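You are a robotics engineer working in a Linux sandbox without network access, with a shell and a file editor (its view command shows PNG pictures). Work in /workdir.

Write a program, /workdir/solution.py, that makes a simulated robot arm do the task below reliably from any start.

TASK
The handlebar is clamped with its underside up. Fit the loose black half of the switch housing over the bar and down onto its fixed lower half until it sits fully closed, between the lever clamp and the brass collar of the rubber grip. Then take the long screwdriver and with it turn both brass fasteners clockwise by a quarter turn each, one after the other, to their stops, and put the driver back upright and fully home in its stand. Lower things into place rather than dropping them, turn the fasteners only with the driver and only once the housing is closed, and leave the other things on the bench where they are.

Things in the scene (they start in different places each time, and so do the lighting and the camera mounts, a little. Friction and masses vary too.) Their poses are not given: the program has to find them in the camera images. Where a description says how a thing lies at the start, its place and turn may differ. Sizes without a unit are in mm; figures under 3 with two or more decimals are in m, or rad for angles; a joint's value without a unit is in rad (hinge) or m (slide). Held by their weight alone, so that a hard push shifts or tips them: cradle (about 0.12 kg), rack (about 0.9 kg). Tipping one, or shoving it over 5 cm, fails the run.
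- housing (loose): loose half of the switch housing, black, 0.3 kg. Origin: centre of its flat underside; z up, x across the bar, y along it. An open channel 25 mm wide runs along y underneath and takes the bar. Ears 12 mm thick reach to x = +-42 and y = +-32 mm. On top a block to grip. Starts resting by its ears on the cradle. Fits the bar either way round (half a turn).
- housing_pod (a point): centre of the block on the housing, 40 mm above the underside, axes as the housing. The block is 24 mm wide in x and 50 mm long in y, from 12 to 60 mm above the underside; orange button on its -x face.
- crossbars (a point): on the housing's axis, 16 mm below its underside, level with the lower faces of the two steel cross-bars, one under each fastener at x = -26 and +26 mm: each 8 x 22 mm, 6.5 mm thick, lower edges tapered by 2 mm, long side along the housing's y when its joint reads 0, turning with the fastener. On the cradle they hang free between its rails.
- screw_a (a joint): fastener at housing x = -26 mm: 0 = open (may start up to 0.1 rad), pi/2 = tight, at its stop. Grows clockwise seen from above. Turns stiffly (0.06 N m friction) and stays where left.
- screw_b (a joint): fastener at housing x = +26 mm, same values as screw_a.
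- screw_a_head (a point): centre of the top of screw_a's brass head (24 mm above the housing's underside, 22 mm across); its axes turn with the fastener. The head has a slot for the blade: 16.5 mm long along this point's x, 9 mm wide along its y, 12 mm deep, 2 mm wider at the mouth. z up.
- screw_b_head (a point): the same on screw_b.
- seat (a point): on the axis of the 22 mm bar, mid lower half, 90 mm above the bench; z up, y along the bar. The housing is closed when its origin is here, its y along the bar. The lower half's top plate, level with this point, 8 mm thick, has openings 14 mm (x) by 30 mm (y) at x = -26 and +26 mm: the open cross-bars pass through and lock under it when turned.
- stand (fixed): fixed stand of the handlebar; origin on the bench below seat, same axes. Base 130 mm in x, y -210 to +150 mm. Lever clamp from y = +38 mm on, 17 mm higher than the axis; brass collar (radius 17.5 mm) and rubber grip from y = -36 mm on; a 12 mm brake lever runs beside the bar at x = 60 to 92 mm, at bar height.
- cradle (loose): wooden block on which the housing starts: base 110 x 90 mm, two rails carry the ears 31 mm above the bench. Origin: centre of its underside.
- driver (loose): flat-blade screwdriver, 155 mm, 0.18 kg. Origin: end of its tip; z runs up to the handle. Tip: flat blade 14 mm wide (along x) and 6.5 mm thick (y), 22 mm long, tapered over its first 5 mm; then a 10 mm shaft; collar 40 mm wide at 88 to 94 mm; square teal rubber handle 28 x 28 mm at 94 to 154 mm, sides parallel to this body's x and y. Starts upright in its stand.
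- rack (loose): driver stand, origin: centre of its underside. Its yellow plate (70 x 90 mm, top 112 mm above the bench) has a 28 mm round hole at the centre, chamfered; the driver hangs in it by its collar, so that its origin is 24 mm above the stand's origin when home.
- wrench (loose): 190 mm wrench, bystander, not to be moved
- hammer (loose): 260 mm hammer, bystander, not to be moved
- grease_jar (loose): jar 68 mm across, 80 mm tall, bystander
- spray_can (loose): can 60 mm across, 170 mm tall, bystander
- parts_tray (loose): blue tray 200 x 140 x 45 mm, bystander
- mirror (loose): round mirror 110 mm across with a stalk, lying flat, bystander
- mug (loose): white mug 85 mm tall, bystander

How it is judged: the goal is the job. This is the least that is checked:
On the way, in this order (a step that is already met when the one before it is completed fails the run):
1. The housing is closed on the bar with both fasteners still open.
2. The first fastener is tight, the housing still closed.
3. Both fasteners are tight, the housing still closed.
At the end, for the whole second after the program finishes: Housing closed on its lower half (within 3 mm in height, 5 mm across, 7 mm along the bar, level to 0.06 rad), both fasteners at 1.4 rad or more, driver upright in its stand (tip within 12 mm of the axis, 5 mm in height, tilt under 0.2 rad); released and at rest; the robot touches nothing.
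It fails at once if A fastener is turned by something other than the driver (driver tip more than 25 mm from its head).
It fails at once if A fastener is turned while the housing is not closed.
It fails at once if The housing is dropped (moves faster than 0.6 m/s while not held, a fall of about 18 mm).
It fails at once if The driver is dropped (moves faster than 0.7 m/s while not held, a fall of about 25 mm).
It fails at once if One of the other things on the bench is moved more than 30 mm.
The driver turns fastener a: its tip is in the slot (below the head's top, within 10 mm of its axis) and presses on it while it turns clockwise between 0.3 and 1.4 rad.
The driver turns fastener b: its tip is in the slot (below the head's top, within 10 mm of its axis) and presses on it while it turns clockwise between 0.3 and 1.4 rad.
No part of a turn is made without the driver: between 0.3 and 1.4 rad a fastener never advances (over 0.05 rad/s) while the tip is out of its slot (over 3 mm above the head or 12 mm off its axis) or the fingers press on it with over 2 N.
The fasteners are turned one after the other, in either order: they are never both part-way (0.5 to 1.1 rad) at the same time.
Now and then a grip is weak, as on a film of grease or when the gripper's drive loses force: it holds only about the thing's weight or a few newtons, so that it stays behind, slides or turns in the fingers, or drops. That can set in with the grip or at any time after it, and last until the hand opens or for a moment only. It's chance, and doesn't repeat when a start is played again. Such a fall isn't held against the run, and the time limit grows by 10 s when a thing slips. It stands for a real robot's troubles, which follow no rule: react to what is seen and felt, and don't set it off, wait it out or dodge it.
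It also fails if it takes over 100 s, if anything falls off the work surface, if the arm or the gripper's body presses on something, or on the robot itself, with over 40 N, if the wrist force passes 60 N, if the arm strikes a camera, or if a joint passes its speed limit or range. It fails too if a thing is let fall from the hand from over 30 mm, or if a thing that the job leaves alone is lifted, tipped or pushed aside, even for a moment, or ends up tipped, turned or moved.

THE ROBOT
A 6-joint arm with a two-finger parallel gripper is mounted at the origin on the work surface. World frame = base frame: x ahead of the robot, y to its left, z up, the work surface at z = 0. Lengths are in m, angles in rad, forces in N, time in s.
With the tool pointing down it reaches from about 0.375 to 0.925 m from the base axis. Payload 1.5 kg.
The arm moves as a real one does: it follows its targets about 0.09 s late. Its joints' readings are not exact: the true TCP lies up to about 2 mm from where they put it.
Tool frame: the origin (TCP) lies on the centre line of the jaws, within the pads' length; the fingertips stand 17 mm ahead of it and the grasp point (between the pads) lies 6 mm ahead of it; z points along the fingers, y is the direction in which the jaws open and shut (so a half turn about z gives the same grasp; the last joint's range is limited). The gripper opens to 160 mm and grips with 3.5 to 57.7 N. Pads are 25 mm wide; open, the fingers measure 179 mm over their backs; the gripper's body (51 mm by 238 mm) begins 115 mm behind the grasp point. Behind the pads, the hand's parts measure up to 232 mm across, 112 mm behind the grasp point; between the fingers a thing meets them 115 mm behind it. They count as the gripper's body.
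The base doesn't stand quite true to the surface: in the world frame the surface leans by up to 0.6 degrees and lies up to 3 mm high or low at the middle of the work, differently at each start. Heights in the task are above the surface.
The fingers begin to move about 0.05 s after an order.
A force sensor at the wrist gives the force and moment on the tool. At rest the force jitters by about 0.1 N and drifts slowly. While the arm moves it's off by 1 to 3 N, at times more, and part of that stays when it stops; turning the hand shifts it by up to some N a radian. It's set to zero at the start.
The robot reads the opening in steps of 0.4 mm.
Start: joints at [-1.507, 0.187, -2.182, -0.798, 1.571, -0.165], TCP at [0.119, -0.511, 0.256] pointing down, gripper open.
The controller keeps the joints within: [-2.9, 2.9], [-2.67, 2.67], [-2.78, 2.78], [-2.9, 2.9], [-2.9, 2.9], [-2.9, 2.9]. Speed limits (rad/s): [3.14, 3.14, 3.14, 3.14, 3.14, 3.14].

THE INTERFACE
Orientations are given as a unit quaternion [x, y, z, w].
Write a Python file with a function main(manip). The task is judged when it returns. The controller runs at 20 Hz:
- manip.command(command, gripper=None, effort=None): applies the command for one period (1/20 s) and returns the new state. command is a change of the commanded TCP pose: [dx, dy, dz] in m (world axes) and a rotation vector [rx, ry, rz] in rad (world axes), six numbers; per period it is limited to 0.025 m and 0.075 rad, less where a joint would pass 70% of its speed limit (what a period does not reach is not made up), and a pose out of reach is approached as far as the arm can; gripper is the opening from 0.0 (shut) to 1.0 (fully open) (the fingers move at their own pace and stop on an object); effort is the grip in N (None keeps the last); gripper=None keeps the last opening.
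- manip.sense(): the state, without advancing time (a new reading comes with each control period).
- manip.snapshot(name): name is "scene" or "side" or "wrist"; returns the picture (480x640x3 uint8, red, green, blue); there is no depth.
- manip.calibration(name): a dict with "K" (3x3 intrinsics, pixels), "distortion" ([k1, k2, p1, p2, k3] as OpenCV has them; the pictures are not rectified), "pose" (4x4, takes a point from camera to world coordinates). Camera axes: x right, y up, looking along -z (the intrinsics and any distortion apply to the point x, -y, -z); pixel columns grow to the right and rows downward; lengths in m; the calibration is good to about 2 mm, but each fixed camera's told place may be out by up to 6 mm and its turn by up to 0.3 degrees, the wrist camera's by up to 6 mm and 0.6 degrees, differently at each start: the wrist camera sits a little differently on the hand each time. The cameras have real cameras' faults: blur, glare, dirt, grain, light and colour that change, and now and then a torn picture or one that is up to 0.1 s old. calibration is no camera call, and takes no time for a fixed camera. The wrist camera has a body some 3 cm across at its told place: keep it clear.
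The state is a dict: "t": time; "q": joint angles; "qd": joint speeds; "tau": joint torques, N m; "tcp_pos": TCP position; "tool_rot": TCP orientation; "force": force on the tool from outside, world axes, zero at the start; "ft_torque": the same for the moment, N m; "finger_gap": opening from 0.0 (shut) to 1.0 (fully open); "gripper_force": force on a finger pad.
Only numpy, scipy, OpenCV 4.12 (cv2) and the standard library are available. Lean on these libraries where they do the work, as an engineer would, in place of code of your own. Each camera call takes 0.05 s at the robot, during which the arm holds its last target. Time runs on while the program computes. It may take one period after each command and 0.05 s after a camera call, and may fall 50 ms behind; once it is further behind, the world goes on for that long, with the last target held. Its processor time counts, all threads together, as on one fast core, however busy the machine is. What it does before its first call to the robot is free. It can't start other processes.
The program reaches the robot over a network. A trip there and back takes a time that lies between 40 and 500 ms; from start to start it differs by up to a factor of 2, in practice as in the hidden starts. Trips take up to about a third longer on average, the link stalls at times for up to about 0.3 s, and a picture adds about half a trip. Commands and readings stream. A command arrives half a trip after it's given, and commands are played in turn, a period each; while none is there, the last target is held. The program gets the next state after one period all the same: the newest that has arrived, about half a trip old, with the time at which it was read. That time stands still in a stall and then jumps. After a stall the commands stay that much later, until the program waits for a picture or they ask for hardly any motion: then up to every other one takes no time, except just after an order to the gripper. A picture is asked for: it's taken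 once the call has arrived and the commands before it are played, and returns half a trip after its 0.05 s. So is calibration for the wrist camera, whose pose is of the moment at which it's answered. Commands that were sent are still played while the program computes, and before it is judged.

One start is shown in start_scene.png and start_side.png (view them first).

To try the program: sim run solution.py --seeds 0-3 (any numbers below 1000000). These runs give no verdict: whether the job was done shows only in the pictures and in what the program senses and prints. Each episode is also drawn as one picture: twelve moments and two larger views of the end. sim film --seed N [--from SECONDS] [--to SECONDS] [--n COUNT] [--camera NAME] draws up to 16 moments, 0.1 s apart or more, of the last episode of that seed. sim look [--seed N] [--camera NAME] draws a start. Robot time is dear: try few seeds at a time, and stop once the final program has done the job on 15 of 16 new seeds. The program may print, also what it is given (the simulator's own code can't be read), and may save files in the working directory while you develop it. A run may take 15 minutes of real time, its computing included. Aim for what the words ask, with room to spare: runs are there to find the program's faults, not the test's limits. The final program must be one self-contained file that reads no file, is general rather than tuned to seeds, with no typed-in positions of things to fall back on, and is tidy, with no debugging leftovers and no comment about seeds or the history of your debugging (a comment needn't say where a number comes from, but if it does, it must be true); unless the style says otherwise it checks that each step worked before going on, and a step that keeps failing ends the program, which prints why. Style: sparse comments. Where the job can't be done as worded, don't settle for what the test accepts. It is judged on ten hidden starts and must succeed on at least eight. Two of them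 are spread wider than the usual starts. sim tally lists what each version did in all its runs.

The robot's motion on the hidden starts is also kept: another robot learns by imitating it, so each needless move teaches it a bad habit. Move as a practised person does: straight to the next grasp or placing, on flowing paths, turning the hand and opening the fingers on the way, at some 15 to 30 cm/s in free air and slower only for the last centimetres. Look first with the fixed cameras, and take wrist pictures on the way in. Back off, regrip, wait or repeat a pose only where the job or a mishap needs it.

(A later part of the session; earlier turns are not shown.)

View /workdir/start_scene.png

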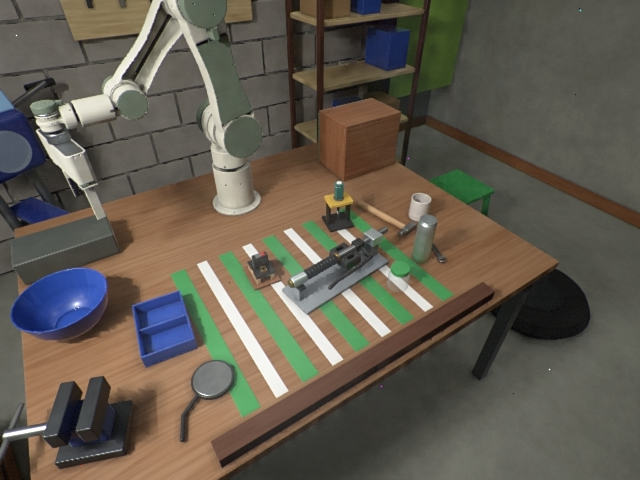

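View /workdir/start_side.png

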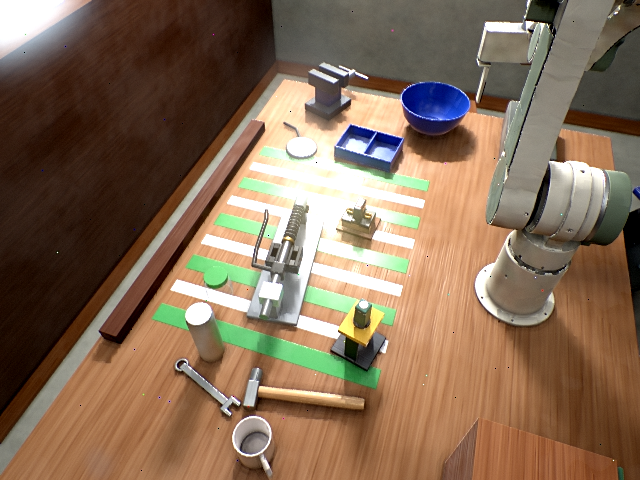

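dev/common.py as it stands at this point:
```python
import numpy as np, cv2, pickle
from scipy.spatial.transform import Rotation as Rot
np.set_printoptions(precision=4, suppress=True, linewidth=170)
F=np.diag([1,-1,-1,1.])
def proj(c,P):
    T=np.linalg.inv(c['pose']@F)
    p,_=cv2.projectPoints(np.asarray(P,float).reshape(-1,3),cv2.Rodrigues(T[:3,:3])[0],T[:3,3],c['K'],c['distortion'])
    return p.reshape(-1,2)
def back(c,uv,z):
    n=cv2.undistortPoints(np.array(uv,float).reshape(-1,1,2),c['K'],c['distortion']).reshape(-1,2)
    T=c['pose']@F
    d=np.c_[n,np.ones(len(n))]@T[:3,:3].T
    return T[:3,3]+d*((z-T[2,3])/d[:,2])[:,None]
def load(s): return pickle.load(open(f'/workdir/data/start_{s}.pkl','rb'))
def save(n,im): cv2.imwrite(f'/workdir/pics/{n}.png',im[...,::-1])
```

```bash
cd /workdir/dev; cat > m4.py <<'E'
from common import *
pics,log=pickle.load(open('/workdir/data/explore.pkl','rb'))
P={n:(im,s) for n,im,s in pics}
def z(n,x,y,w=200,h=200,f=4,g=0.6):
    im=P[n][0][y:y+h,x:x+w]; im=(255*(im/255.)**g).astype(np.uint8)
    return cv2.resize(im,None,fx=f,fy=f,interpolation=cv2.INTER_CUBIC)
save('z1',np.vstack([np.hstack([z('h1',250,110),z('h2',230,135)]),np.hstack([z('h3',195,125),z('s2',225,110)])]))
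save('z2',np.vstack([np.hstack([z('d1',225,110),z('d3',225,130)]),np.hstack([z('s1',200,130,),z('s4',230,120)])]))
p=np.array([l[0] for l in log]); r=np.array([l[3]['tcp_pos'] for l in log]); t=np.array([l[3]['t'] for l in log])
for i in range(0,150): 
    e=(Rot.from_quat(log[i][3]['tool_rot'])*Rot.from_quat(log[i][1]).inv()).as_rotvec()
    print(i,round(t[i],3),p[i]*1e3,(r[i]-p[i])*1e3,e,log[i][3]['force'],log[i][3]['ft_torque'])
E
python3 m4.py
```

View /workdir/pics/z1.png

View /workdir/pics/z2.png

```text
0 0.017 [ 121.1801 -508.507   252.2555] [-2.2827 -0.8211 -0.8095] [ 0.0113  0.0007 -0.0013] [0.033  0.0016 0.0268] [-0.0012 -0.0054  0.0004]
1 0.067 [ 127.3429 -506.278   254.4248] [-8.4376 -3.0611 -2.9638] [ 0.0113  0.0007 -0.0044] [-0.0612 -0.0307 -0.0502] [-0.0009 -0.0044  0.0009]
2 0.117 [ 136.4251 -502.9933  257.6217] [-17.4769  -6.6582  -5.9272] [ 0.0093  0.0008 -0.0095] [-0.3815 -0.0586 -1.0717] [-0.0164  0.0277  0.0022]
3 0.167 [ 147.4534 -499.0046  261.5037] [-27.4312 -10.9036  -8.5692] [ 0.0016  0.0015 -0.0168] [-3.0087 -1.2336 -0.2052] [-0.1248  0.2287 -0.0043]
4 0.217 [ 159.4548 -494.6641  265.7281] [-34.351  -12.7132 -11.3524] [-0.0004  0.0011 -0.0212] [-2.3782 -0.282  -1.1608] [-0.0089  0.1797 -0.0115]
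5 0.267 [ 171.4562 -490.3235  269.9526] [-37.8815 -13.7626 -12.549 ] [-0.0017  0.0008 -0.0229] [-1.8769 -0.7149 -0.6437] [-0.0234  0.1238 -0.0024]
6 0.317 [ 182.4845 -486.3349  273.8346] [-38.1026 -13.9406 -12.1266] [-0.0034  0.0003 -0.0223] [-0.2604  0.0863 -0.08  ] [ 0.005   0.079  -0.0039]
7 0.358 [ 191.5666 -483.0501  277.0315] [-37.0658 -13.7776 -11.4955] [-0.0044 -0.0003 -0.021 ] [ 0.3968 -0.8531 -0.2604] [ 0.0123  0.0055 -0.0003]
8 0.417 [ 197.7295 -480.8212  279.2008] [-28.8453 -11.1875  -8.0405] [-0.0061 -0.001  -0.0155] [ 0.0204 -0.218  -0.3385] [ 0.0372 -0.0251  0.0009]
9 0.467 [ 200. -480.  280.] [-19.3917  -8.1303  -4.2903] [-0.0076 -0.0018 -0.0093] [ 0.7792 -0.4046  0.7692] [ 0.0483 -0.0964  0.008 ]
10 0.517 [ 200. -480.  280.] [-9.4876 -4.7689 -0.501 ] [-0.0088 -0.0024 -0.0029] [ 1.4367 -0.219   0.4653] [ 0.0775 -0.1405  0.0021]
11 0.567 [ 200. -480.  280.] [-2.2571 -2.4109  2.3139] [-0.0099 -0.0032  0.0021] [2.3868 0.31   1.0872] [ 0.0989 -0.2029  0.0164]
12 0.617 [ 200. -480.  280.] [ 1.2157 -1.4179  3.8301] [-0.011  -0.0032  0.0043] [1.9394 0.7814 0.9528] [ 0.0874 -0.1832  0.0174]
13 0.667 [ 200. -480.  280.] [ 1.2947 -1.3421  3.8986] [-0.0109 -0.0016  0.0033] [0.4787 0.0276 0.7808] [ 0.0187 -0.0493  0.0047]
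14 0.717 [ 200. -480.  280.] [ 0.5118 -1.0677  3.2204] [-0.0092 -0.0001  0.0018] [-0.8076 -0.2442 -0.6843] [ 0.015   0.0641 -0.0041]
15 0.725 [ 200. -480.  280.] [ 0.5013 -0.9941  3.1447] [-0.009  -0.0001  0.0017] [-0.6897 -0.0621 -0.8822] [ 0.0342  0.0463 -0.0047]
16 0.817 [ 200. -480.  280.] [ 0.1205 -1.5423  3.6012] [-0.01   -0.0005  0.0004] [-0.1385 -0.1948  0.4889] [-0.0056  0.0173  0.0008]
17 1.05 [ 200.6127 -479.3241  279.8279] [-0.9157 -2.2409  3.5801] [-0.0094 -0.0005  0.0007] [ 0.1363 -0.0083 -0.2398] [ 0.0261  0.0005 -0.0045]
18 1.1 [ 202.3988 -477.3541  279.3262] [-2.737  -4.2449  4.1109] [-0.0095 -0.0004  0.0039] [-0.0866 -0.135  -0.2003] [ 0.028   0.0123 -0.0011]
19 1.15 [ 205.28   -474.1761  278.5168] [-5.562  -7.5153  5.0449] [-0.0099 -0.0005  0.0087] [ 0.1766 -0.1504 -0.0983] [ 0.031  -0.005   0.0038]
20 1.2 [ 209.1781 -469.8766  277.4219] [ -9.3951 -11.9029   6.1919] [-0.0106 -0.0002  0.013 ] [-1.0443 -0.3937  0.048 ] [-0.0183  0.0792 -0.0052]
21 1.25 [ 214.0149 -464.5416  276.0632] [-12.9374 -16.5103   7.5918] [-0.0121 -0.0004  0.0176] [-1.2378 -1.2931  0.1093] [-0.0807  0.0816 -0.0048]
22 1.3 [ 219.7121 -458.2576  274.4629] [-15.8362 -19.9982   8.6117] [-0.0126 -0.0008  0.023 ] [-0.4531 -0.6272  0.1262] [-0.0497  0.0572 -0.0005]
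23 1.35 [ 226.1916 -451.1108  272.6428] [-18.5039 -22.697    9.1784] [-0.012  -0.0007  0.0285] [-0.2598 -0.8129  0.0319] [-0.0317  0.0609 -0.0032]
24 1.4 [ 233.375  -443.1875  270.625 ] [-20.8537 -25.0268   9.6402] [-0.0112 -0.0007  0.0337] [-0.4291 -0.4136 -0.3116] [-0.011   0.0384 -0.003 ]
25 1.45 [ 241.1842 -434.574   268.4314] [-23.1831 -27.5495  10.2949] [-0.0106 -0.0011  0.0401] [-0.0514  0.2139 -0.0662] [ 0.0482 -0.0171  0.0087]
26 1.492 [ 249.541  -425.3564  266.084 ] [-26.9948 -31.7611  11.4341] [-0.0111 -0.0005  0.046 ] [-0.5951 -0.463  -0.0102] [-0.0401  0.0812  0.0029]
27 1.55 [ 258.3671 -415.6213  263.6047] [-27.848  -33.1406  12.0215] [-0.0119 -0.0007  0.0478] [-0.0617 -1.3962  0.0879] [-0.0216  0.0422  0.0051]
28 1.6 [ 267.5844 -405.4547  261.0156] [-29.3765 -34.9339  12.5647] [-0.0119 -0.0008  0.0512] [-0.1496 -1.2291  0.163 ] [-0.0026  0.0208  0.0008]
29 1.65 [ 277.1145 -394.943   258.3386] [-30.769  -36.3815  12.9364] [-0.0118 -0.0005  0.0539] [-1.0507 -1.1843  0.4805] [-0.0032  0.0323  0.0025]
30 1.7 [ 286.8793 -384.1725  255.5957] [-31.7733 -37.4924  13.2511] [-0.0116 -0.0005  0.0563] [-0.1903 -0.5774  0.5099] [0.0143 0.0167 0.0032]
31 1.75 [ 296.8005 -373.2294  252.8088] [-32.5723 -38.4156  13.5562] [-0.0117 -0.0003  0.0581] [ 0.0691 -1.1559 -0.3819] [ 0.0104  0.0229 -0.005 ]
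32 1.8 [ 306.8 -362.2  250. ] [-33.0797 -39.0433  13.7809] [-0.0118 -0.0002  0.0594] [-0.1002 -1.0467  0.2333] [0.0129 0.0113 0.0053]
33 1.85 [ 316.7995 -351.1706  247.1912] [-33.3315 -39.3789  13.923 ] [-0.0118 -0.0001  0.0603] [ 0.0248 -1.3006  0.3756] [0.0189 0.0112 0.0009]
34 1.892 [ 326.7207 -340.2275  244.4043] [-35.0048 -41.254   14.4553] [-0.0118 -0.      0.0636] [ 0.476  -0.3021  0.5098] [ 0.0139 -0.0072  0.004 ]
35 1.95 [ 336.4855 -329.457   241.6614] [-33.1126 -39.1544  14.2777] [-0.0123 -0.0001  0.0604] [-0.2564 -0.8164 -0.6321] [ 0.037   0.0161 -0.0099]
36 2.0 [ 346.0156 -318.9453  238.9844] [-32.4042 -38.7717  14.5613] [-0.013  -0.0006  0.0599] [ 1.0153 -0.5936  0.2376] [ 0.0389 -0.0172  0.008 ]
37 2.05 [ 355.2329 -308.7787  236.3953] [-31.6721 -37.9922  14.4187] [-0.0131 -0.0004  0.0588] [ 0.1762 -0.0178  0.1548] [ 0.0362 -0.0009 -0.0007]
38 2.1 [ 364.059  -299.0436  233.916 ] [-30.6066 -36.7911  14.1239] [-0.0128 -0.0004  0.0573] [ 0.5168  0.3256 -0.7975] [ 0.0528 -0.0137 -0.0023]
39 2.15 [ 372.4158 -289.826   231.5686] [-29.322  -35.3748  13.742 ] [-0.0126 -0.0002  0.0552] [ 0.3736  0.5219 -0.1339] [ 0.0505 -0.0164  0.0036]
40 2.2 [ 380.225  -281.2125  229.375 ] [-27.7412 -33.6545  13.2897] [-0.0124 -0.0001  0.0527] [0.5186 0.8104 0.1019] [ 0.056  -0.0238 -0.0064]
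41 2.242 [ 387.4084 -273.2892  227.3572] [-27.3877 -33.2665  13.165 ] [-0.0122  0.0001  0.0523] [0.4631 0.9087 1.0086] [ 0.0571 -0.0234  0.0021]
42 2.3 [ 393.8879 -266.1424  225.5371] [-23.7973 -29.3457  12.1465] [-0.012   0.0002  0.0462] [-0.5217 -0.0382  0.12  ] [ 0.0665 -0.0269  0.0008]
43 2.35 [ 399.5851 -259.8584  223.9368] [-21.4548 -26.7393  11.4354] [-0.0117  0.0004  0.0422] [ 0.6855 -0.074  -0.0614] [ 0.0706 -0.0327  0.0061]
44 2.392 [ 404.4219 -254.5234  222.5781] [-20.0296 -25.1806  11.0126] [-0.0116  0.0005  0.0398] [1.0951 0.4458 0.931 ] [ 0.064  -0.0455 -0.0009]
45 2.45 [ 408.32   -250.2239  221.4832] [-16.1726 -20.4781   9.6171] [-0.0111  0.0009  0.0327] [0.7533 0.5484 0.5063] [ 0.0647 -0.0545  0.004 ]
46 2.5 [ 411.2012 -247.0459  220.6738] [-13.4676 -16.5555   8.1908] [-0.0099  0.002   0.0272] [ 0.4905  0.2268 -0.0213] [ 0.1036 -0.0408 -0.0045]
47 2.533 [ 412.9873 -245.0759  220.1721] [-11.8622 -14.4567   7.4778] [-0.0094  0.0025  0.0241] [ 0.5242  0.5205 -0.169 ] [ 0.0884 -0.0367  0.0008]
48 2.6 [ 413.6 -244.4  220. ] [-6.5404 -8.6752  6.0148] [-0.0094  0.0025  0.0148] [ 0.4295  0.6988 -0.3987] [ 0.0875 -0.0561  0.0057]
49 2.633 [ 413.6 -244.4  220. ] [-4.1834 -6.181   5.4007] [-0.0094  0.0025  0.0107] [1.0899 0.4467 0.4022] [ 0.0895 -0.0635 -0.0008]
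50 2.7 [ 413.6 -244.4  220. ] [-1.0161 -2.7322  4.4872] [-0.0095  0.0026  0.0052] [ 0.6169  0.8055 -0.065 ] [ 0.1036 -0.0724  0.0027]
51 2.75 [ 413.6 -244.4  220. ] [-0.0152 -1.7153  4.1741] [-0.0099  0.0029  0.0029] [0.4695 0.4616 0.0003] [ 0.0851 -0.0549 -0.    ]
52 2.8 [ 413.6 -244.4  220. ] [ 0.141  -1.7338  4.1503] [-0.0105  0.0031  0.0013] [0.0686 0.0787 0.    ] [ 0.0474 -0.015   0.0036]
53 2.85 [ 413.6 -244.4  220. ] [ 0.0959 -2.0138  4.2773] [-0.0112  0.0031  0.0003] [-0.4313 -0.3685  0.1235] [ 0.0071  0.0099 -0.0047]
54 2.9 [ 413.6 -244.4  220. ] [ 0.2406 -1.9121  4.3292] [-0.0111  0.0028  0.0003] [0.115  0.2505 0.0345] [ 0.0512 -0.0213 -0.0031]
55 2.95 [ 413.6 -244.4  220. ] [ 0.1619 -1.9915  4.3076] [-0.0112  0.003   0.0001] [-0.0969 -0.1173 -0.1471] [0.0182 0.0124 0.0035]
56 3.167 [ 413.6  -244.4   217.62] [ 0.171  -1.9567  6.6211] [-0.0111  0.003   0.0001] [-0.1581 -0.0239 -0.1324] [ 0.0356 -0.0031 -0.0059]
57 3.217 [ 413.6  -244.4   211.16] [ 0.1568 -1.9471 13.011 ] [-0.011   0.0032  0.0001] [-0.0901 -0.0272 -0.1113] [ 0.0304  0.001  -0.0047]
58 3.267 [ 413.6  -244.4   201.64] [ 0.45   -2.1454 22.5951] [-0.0118  0.0022  0.0002] [-0.5877  0.2802 -0.0632] [ 0.0655  0.0554 -0.    ]
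59 3.317 [ 413.6  -244.4   190.08] [ 1.9804 -3.3086 33.9626] [-0.0157 -0.0024  0.0004] [ 0.0437 -0.0433  2.136 ] [ 0.0408 -0.0021 -0.0048]
60 3.358 [ 413.6 -244.4  177.5] [ 3.3875 -4.5448 44.1902] [-0.0197 -0.007   0.0003] [-0.236  -0.9752  4.0818] [-0.0055 -0.0388  0.0024]
61 3.417 [ 413.6  -244.4   164.92] [ 3.8996 -5.0108 47.6295] [-0.021  -0.0084  0.0002] [ 0.0972 -0.1764  2.2786] [ 0.0175 -0.0225  0.002 ]
62 3.45 [ 413.6  -244.4   153.36] [ 3.5583 -4.7601 51.5373] [-0.0199 -0.0072  0.0002] [-0.7143 -0.1127  0.931 ] [ 0.032  0.003 -0.004]
63 3.517 [ 413.6  -244.4   143.84] [ 2.5601 -3.9649 43.2546] [-0.0165 -0.0033  0.0001] [-1.1024 -0.576   0.1853] [0.0447 0.0094 0.0042]
64 3.567 [ 413.6  -244.4   137.38] [ 1.8101 -3.3937 35.8484] [-0.0139 -0.0003 -0.    ] [ 0.2478 -0.2756 -1.0259] [ 0.0419 -0.0021  0.0001]
65 3.617 [ 413.6 -244.4  135. ] [ 1.0975 -2.8443 25.171 ] [-0.0113  0.0027 -0.0001] [-0.2136 -0.238  -0.9583] [ 0.0349 -0.0073  0.0033]
66 3.667 [ 413.6 -244.4  135. ] [ 0.3284 -2.2629 13.8783] [-0.0086  0.0058 -0.0002] [-0.3698 -0.2292 -1.8153] [ 0.0348 -0.015   0.0084]
67 3.717 [ 413.6 -244.4  135. ] [-0.4774 -1.6284  5.4069] [-0.0059  0.0089 -0.0003] [-0.2639 -0.8341 -2.6336] [ 0.0438 -0.027   0.003 ]
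68 3.767 [ 413.6 -244.4  135. ] [-1.1284 -1.2041  0.8352] [-0.004   0.0113 -0.0004] [-0.3602 -0.2622 -3.0358] [0.0416 0.0186 0.0023]
69 3.817 [ 413.6 -244.4  135. ] [-0.6836 -1.4719  0.6201] [-0.0054  0.0096 -0.0003] [-0.3007  0.0813 -1.9511] [ 0.0567  0.0224 -0.0069]
70 3.867 [ 413.6 -244.4  135. ] [ 0.8042 -2.5248  2.8999] [-0.0098  0.0043 -0.    ] [ 0.3336 -0.4333  0.7746] [ 0.0247 -0.0529  0.007 ]
71 3.917 [ 413.6 -244.4  135. ] [ 1.4411 -3.2614  4.5874] [-0.0128  0.0012 -0.0002] [ 0.0433 -0.7177  0.5466] [-0.0105 -0.0143 -0.0055]
72 3.958 [ 413.6 -244.4  135. ] [ 1.5133 -3.2408  5.2738] [-0.0134  0.0003 -0.0002] [-0.2235 -0.0358 -0.0809] [ 0.0417  0.0161 -0.0061]
73 4.192 [ 413.6 -244.4  135. ] [ 0.9009 -2.7226  5.4047] [-0.0132  0.0006 -0.0027] [ 0.0793  0.1633 -0.2123] [0.0375 0.0001 0.0021]
74 4.233 [ 413.6 -244.4  135. ] [ 0.8517 -2.6287  5.3486] [-0.013   0.0007 -0.01  ] [ 0.0725  0.0436 -0.1897] [ 0.0397 -0.0032  0.0036]
75 4.292 [ 413.6 -244.4  135. ] [ 0.7502 -2.6046  5.2698] [-0.0129  0.0008 -0.0216] [-0.0734  0.0716 -0.0261] [ 0.0279 -0.0037 -0.0041]
76 4.342 [ 413.6 -244.4  135. ] [ 0.6898 -2.5149  5.1199] [-0.0127  0.0009 -0.0347] [ 0.0359  0.0848 -0.1215] [ 0.0344 -0.0095 -0.0017]
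77 4.392 [ 413.6 -244.4  135. ] [ 0.5332 -2.4015  4.8597] [-0.0123  0.0014 -0.0482] [-0.0457 -0.1595 -0.1422] [ 0.0286 -0.0096 -0.0035]
78 4.442 [ 413.6 -244.4  135. ] [ 0.4163 -2.2978  4.6503] [-0.012   0.0017 -0.0612] [ 0.1886  0.128  -0.2927] [ 0.0332 -0.0085 -0.0016]
79 4.492 [ 413.6 -244.4  135. ] [ 0.268  -2.1685  4.4145] [-0.0116  0.002  -0.0736] [-0.0217  0.0492 -0.0055] [ 0.0371 -0.0017  0.006 ]
80 4.542 [ 413.6 -244.4  135. ] [ 0.1089 -2.0514  4.2083] [-0.0113  0.0024 -0.0854] [-0.0457 -0.1379 -0.0332] [ 0.0357 -0.0035 -0.0063]
81 4.592 [ 413.6 -244.4  135. ] [ 0.0078 -1.9371  4.0825] [-0.0111  0.0026 -0.0963] [-0.0569 -0.0286 -0.0544] [ 0.0355 -0.0075  0.0006]
82 4.642 [ 413.6 -244.4  135. ] [-0.0184 -1.9159  4.0556] [-0.0113  0.0024 -0.1065] [ 0.1537  0.0656 -0.1408] [ 0.0365  0.0009 -0.005 ]
83 4.692 [ 413.6 -244.4  135. ] [ 0.0018 -1.9552  4.0798] [-0.0115  0.002  -0.116 ] [ 0.1134 -0.4736  0.0497] [ 0.0306 -0.0042 -0.0016]
84 4.742 [ 413.6 -244.4  135. ] [ 0.0437 -1.8966  4.0853] [-0.0115  0.0015 -0.1278] [ 0.2299 -0.5007 -0.2307] [ 0.0328 -0.0014 -0.0142]
85 4.792 [ 413.6 -244.4  135. ] [ 0.0777 -1.8646  4.0956] [-0.0116  0.0011 -0.1378] [ 0.1552 -0.2743  0.1525] [ 0.0344 -0.0035 -0.0063]
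86 4.842 [ 413.6 -244.4  135. ] [ 0.1118 -1.7822  4.0835] [-0.0116  0.0006 -0.1458] [ 0.0022 -0.2335  0.0449] [ 0.0319 -0.0018 -0.007 ]
87 4.883 [ 413.6 -244.4  135. ] [ 0.1333 -1.7531  4.0883] [-0.0115  0.0001 -0.1599] [0.0669 0.1104 0.2813] [ 0.0394 -0.0043 -0.0049]
88 4.942 [ 413.6 -244.4  135. ] [ 0.127  -1.7751  4.0872] [-0.0115 -0.0004 -0.1589] [-0.2828 -0.0353 -0.0346] [ 0.0275 -0.004  -0.    ]
89 4.992 [ 413.6 -244.4  135. ] [ 0.1273 -1.749   4.082 ] [-0.0114 -0.001  -0.1641] [-0.0092 -0.3127 -0.0437] [ 0.0353  0.0003 -0.0023]
90 5.033 [ 413.6 -244.4  135. ] [ 0.1281 -1.7606  4.0922] [-0.0114 -0.0015 -0.1766] [ 0.3242 -0.4522 -0.3329] [0.0409 0.0015 0.0001]
91 5.092 [ 413.6 -244.4  135. ] [ 0.1256 -1.764   4.0839] [-0.0112 -0.0021 -0.1721] [ 0.1864 -0.2078 -0.009 ] [0.0337 0.0063 0.0041]
92 5.142 [ 413.6 -244.4  135. ] [ 0.1202 -1.771   4.0836] [-0.011  -0.0026 -0.1748] [-0.0181 -0.0876 -0.0628] [ 0.0302  0.0063 -0.0041]
93 5.192 [ 413.6 -244.4  135. ] [ 0.1178 -1.7755  4.0797] [-0.0108 -0.0032 -0.1767] [-0.3302 -0.0702 -0.1287] [ 0.0301 -0.0026 -0.0017]
94 5.242 [ 413.6 -244.4  135. ] [ 0.1349 -1.7659  4.0857] [-0.0106 -0.0038 -0.1778] [ 0.1977 -0.0957 -0.0978] [0.0315 0.0036 0.0003]
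95 5.292 [ 413.6 -244.4  135. ] [ 0.1305 -1.7668  4.0848] [-0.0104 -0.0043 -0.1781] [ 0.4985 -0.2992 -0.2938] [0.0292 0.0115 0.0007]
96 5.342 [ 413.6 -244.4  135. ] [ 0.1146 -1.7607  4.0687] [-0.01   -0.0048 -0.1776] [ 0.4078 -0.3503 -0.2655] [0.0324 0.0132 0.0019]
97 5.392 [ 413.6 -244.4  135. ] [ 0.1238 -1.777   4.0776] [-0.0098 -0.0053 -0.1763] [0.3697 0.062  0.0106] [ 0.024   0.0086 -0.0043]
98 5.442 [ 413.6 -244.4  135. ] [ 0.1295 -1.7698  4.0853] [-0.0094 -0.0058 -0.1741] [ 0.1491  0.1341 -0.412 ] [ 0.0283  0.0084 -0.    ]
99 5.492 [ 413.6 -244.4  135. ] [ 0.1164 -1.7799  4.0741] [-0.0091 -0.0063 -0.1712] [-0.6602 -0.0426 -0.2554] [0.0319 0.0118 0.0011]
100 5.542 [ 413.6 -244.4  135. ] [ 0.1182 -1.7865  4.0834] [-0.0087 -0.0067 -0.1674] [0.2426 0.0386 0.2944] [0.0241 0.0056 0.0025]
101 5.592 [ 413.6 -244.4  135. ] [ 0.122  -1.7867  4.0823] [-0.0083 -0.0071 -0.1628] [ 0.111  -0.4512  0.0657] [0.0311 0.0126 0.0064]
102 5.642 [ 413.6 -244.4  135. ] [ 0.1148 -1.795   4.0832] [-0.008  -0.0075 -0.1574] [-0.1052 -0.0485 -0.1275] [0.0261 0.0111 0.0043]
103 5.692 [ 413.6 -244.4  135. ] [ 0.1247 -1.7898  4.0848] [-0.0076 -0.0078 -0.1511] [-0.1063 -0.7128 -0.1219] [ 0.0167  0.0173 -0.0014]
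104 5.742 [ 413.6 -244.4  135. ] [ 0.1176 -1.7851  4.0728] [-0.0071 -0.0081 -0.1441] [ 0.3023 -0.3977  0.1098] [0.024  0.009  0.0001]
105 5.792 [ 413.6 -244.4  135. ] [ 0.1202 -1.7882  4.07  ] [-0.0068 -0.0084 -0.1362] [ 0.1571  0.0637 -0.3088] [0.0236 0.0182 0.0004]
106 5.842 [ 413.6 -244.4  135. ] [ 0.1043 -1.7859  4.0494] [-0.0064 -0.0086 -0.1276] [-0.0223  0.2497 -0.3387] [0.0222 0.0112 0.0031]
107 5.892 [ 413.6 -244.4  135. ] [ 0.1239 -1.7942  4.0463] [-0.0061 -0.0088 -0.1181] [ 0.1558 -0.0469 -0.3625] [ 0.0176  0.0133 -0.0016]
108 5.933 [ 413.6 -244.4  135. ] [ 0.123  -1.7966  4.0379] [-0.0058 -0.009  -0.114 ] [-0.209   0.1287  0.1691] [ 0.0199  0.0134 -0.0035]
109 5.992 [ 413.6 -244.4  135. ] [ 0.1438 -1.8275  4.0495] [-0.0055 -0.0093 -0.0967] [ 0.288   0.4795 -0.049 ] [0.0195 0.0155 0.0038]
110 6.033 [ 413.6 -244.4  135. ] [ 0.1612 -1.8291  4.0495] [-0.0053 -0.0094 -0.0899] [ 0.3675  0.2683 -0.0965] [0.0203 0.0205 0.0029]
111 6.092 [ 413.6 -244.4  135. ] [ 0.1644 -1.8466  4.0468] [-0.0051 -0.0096 -0.072 ] [ 0.3435  0.0873 -0.0074] [0.0153 0.0164 0.0002]
112 6.142 [ 413.6 -244.4  135. ] [ 0.1823 -1.8651  4.0544] [-0.005  -0.0098 -0.0585] [ 0.2472  0.0749 -0.1873] [0.0156 0.012  0.0044]
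113 6.183 [ 413.6 -244.4  135. ] [ 0.1732 -1.8679  4.0432] [-0.0049 -0.0098 -0.0474] [-0.1835  0.2213 -0.3148] [0.0197 0.0127 0.008 ]
114 6.242 [ 413.6 -244.4  135. ] [ 0.1868 -1.88    4.0546] [-0.0048 -0.01   -0.0289] [-0.0219  0.0865 -0.1096] [0.0091 0.0159 0.003 ]
115 6.292 [ 413.6 -244.4  135. ] [ 0.2178 -1.8809  4.0519] [-0.0047 -0.0101 -0.0155] [-0.0979  0.1667 -0.1684] [0.0147 0.0166 0.0062]
116 6.342 [ 413.6 -244.4  135. ] [ 0.2317 -1.8626  4.0529] [-0.0045 -0.0102 -0.0066] [-0.1836  0.0816 -0.1895] [0.0215 0.0063 0.0058]
117 6.383 [ 413.6 -244.4  135. ] [ 0.213  -1.8813  4.0389] [-0.0045 -0.0103 -0.0026] [-0.2068 -0.0075 -0.3104] [0.0127 0.0126 0.0076]
118 6.442 [ 413.6 -244.4  135. ] [ 0.215  -1.9182  4.0619] [-0.0044 -0.0104 -0.0005] [-0.2135 -0.058  -0.1233] [ 0.012   0.0228 -0.0012]
119 6.492 [ 413.6 -244.4  135. ] [ 0.2021 -1.9309  4.0464] [-0.0043 -0.0104  0.0001] [ 0.0196  0.0944 -0.102 ] [ 0.0221  0.0167 -0.0034]
120 6.542 [ 413.6 -244.4  135. ] [ 0.2069 -1.9585  4.0644] [-0.0043 -0.0105  0.0002] [-0.0091  0.1445 -0.1704] [0.0124 0.0187 0.0005]
121 6.592 [ 413.6 -244.4  135. ] [ 0.1932 -1.9622  4.0591] [-0.0042 -0.0105  0.0003] [-0.1099  0.2653 -0.0944] [0.0191 0.0203 0.0074]
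122 6.817 [ 413.6 -244.4  135. ] [ 0.172  -2.0214  4.0539] [-0.0041 -0.0106 -0.0022] [-0.1285  0.183  -0.1559] [0.0131 0.0142 0.0028]
123 6.867 [ 413.6 -244.4  135. ] [ 0.156  -2.0033  4.0411] [-0.0041 -0.0106 -0.0091] [-0.0993  0.1013 -0.1115] [ 0.0172  0.0194 -0.0032]
124 6.917 [ 413.6 -244.4  135. ] [ 0.1663 -1.9896  4.0413] [-0.004  -0.0106 -0.0194] [-0.0843  0.0528 -0.1499] [ 0.0134  0.0167 -0.0032]
125 6.967 [ 413.6 -244.4  135. ] [ 0.1643 -2.0051  4.0338] [-0.0039 -0.0107 -0.0312] [-0.0867  0.1144 -0.1014] [ 0.0205  0.0171 -0.0026]
126 7.017 [ 413.6 -244.4  135. ] [ 0.1713 -1.9998  4.0393] [-0.0038 -0.0108 -0.0433] [-0.128   0.1197 -0.1261] [ 0.0129  0.0182 -0.0014]
127 7.067 [ 413.6 -244.4  135. ] [ 0.1847 -2.0275  4.0577] [-0.0037 -0.0109 -0.0564] [-0.0312  0.2767 -0.2331] [ 0.014   0.0198 -0.0003]
128 7.117 [ 413.6 -244.4  135. ] [ 0.1904 -2.0002  4.0473] [-0.0034 -0.011  -0.0685] [ 0.0145 -0.0405 -0.3046] [ 0.0164  0.0158 -0.0002]
129 7.167 [ 413.6 -244.4  135. ] [ 0.1844 -2.      4.0282] [-0.0032 -0.0111 -0.0799] [-0.0298 -0.0079 -0.1592] [0.014  0.0124 0.0033]
130 7.217 [ 413.6 -244.4  135. ] [ 0.1321 -1.9715  3.9731] [-0.0028 -0.011  -0.0906] [ 0.1842 -0.0502 -0.1343] [ 0.0152  0.016  -0.002 ]
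131 7.267 [ 413.6 -244.4  135. ] [ 0.0778 -1.9237  3.9062] [-0.0023 -0.0109 -0.1005] [-0.1485  0.0907 -0.4638] [ 0.0133  0.0235 -0.0003]
132 7.308 [ 413.6 -244.4  135. ] [ 0.0484 -1.9081  3.8741] [-0.0019 -0.0109 -0.1148] [-0.2956 -0.1684 -0.1362] [ 0.0141  0.0183 -0.0074]
133 7.367 [ 413.6 -244.4  135. ] [-0.0291 -1.8368  3.7719] [-0.0013 -0.0108 -0.1184] [-0.1181 -0.6574 -0.2767] [ 0.0173  0.0141 -0.0009]
134 7.417 [ 413.6 -244.4  135. ] [-0.1085 -1.7585  3.6685] [-0.0007 -0.0106 -0.1263] [-0.2021 -0.107  -0.0206] [ 0.0079  0.0218 -0.0017]
135 7.458 [ 413.6 -244.4  135. ] [-0.1826 -1.6991  3.5807] [-0.0002 -0.0105 -0.1399] [-0.2453  0.3043  0.1037] [ 0.0103  0.0199 -0.0003]
136 7.517 [ 413.6 -244.4  135. ] [-0.2909 -1.6015  3.4541] [ 0.0006 -0.0102 -0.1401] [-0.387  -0.2493 -0.4126] [ 0.0168  0.0161 -0.0007]
137 7.558 [ 413.6 -244.4  135. ] [-0.3901 -1.5304  3.3799] [ 0.0012 -0.01   -0.1532] [-0.608   0.181  -0.0621] [ 0.0062  0.0158 -0.0034]
138 7.608 [ 413.6 -244.4  135. ] [-0.464  -1.4522  3.3232] [ 0.0018 -0.0098 -0.1587] [-0.32    0.4146 -0.0022] [ 0.0042  0.0164 -0.003 ]
139 7.667 [ 413.6 -244.4  135. ] [-0.5973 -1.3514  3.2486] [ 0.0025 -0.0096 -0.1558] [-0.4074 -0.0254  0.1077] [ 0.008   0.0187 -0.0038]
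140 7.717 [ 413.6 -244.4  135. ] [-0.6506 -1.2974  3.1979] [ 0.0032 -0.0093 -0.1597] [-0.1789  0.2357  0.0561] [ 0.007   0.0216 -0.0015]
141 7.767 [ 413.6 -244.4  135. ] [-0.627  -1.3194  3.2223] [ 0.0037 -0.0093 -0.1629] [-0.1913  0.4632 -0.0205] [ 0.0018  0.0153 -0.0028]
142 7.817 [ 413.6 -244.4  135. ] [-0.6138 -1.3336  3.2359] [ 0.0043 -0.0092 -0.1655] [ 0.0256  0.4202 -0.4495] [ 0.0016  0.0139 -0.0056]
143 7.867 [ 413.6 -244.4  135. ] [-0.624  -1.3405  3.2355] [ 0.0048 -0.009  -0.1673] [-0.2042  0.2872 -0.8456] [ 0.0038  0.011  -0.0014]
144 7.917 [ 413.6 -244.4  135. ] [-0.6116 -1.3295  3.2361] [ 0.0054 -0.0088 -0.1685] [-0.3261  0.0913 -0.4345] [0.0017 0.0167 0.0065]
145 7.958 [ 413.6 -244.4  135. ] [-0.609  -1.3337  3.2396] [ 0.0059 -0.0086 -0.1778] [0.0041 0.412  0.0773] [ 0.0031  0.0183 -0.0025]
146 8.017 [ 413.6 -244.4  135. ] [-0.6356 -1.3337  3.2279] [ 0.0065 -0.0083 -0.1689] [-0.0122  0.1135 -0.329 ] [0.0001 0.012  0.0037]
147 8.067 [ 413.6 -244.4  135. ] [-0.6153 -1.3431  3.2472] [ 0.007  -0.008  -0.1681] [0.2771 0.2422 0.0927] [-0.0033  0.0097 -0.0013]
148 8.108 [ 413.6 -244.4  135. ] [-0.6298 -1.3365  3.2328] [ 0.0074 -0.0077 -0.1754] [-0.5397  0.198  -0.0238] [ 0.0029  0.0095 -0.0036]
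149 8.167 [ 413.6 -244.4  135. ] [-0.6211 -1.3343  3.2404] [ 0.0079 -0.0074 -0.1644] [-0.3396  0.0317  0.0601] [-0.0103  0.0115 -0.001 ]
```

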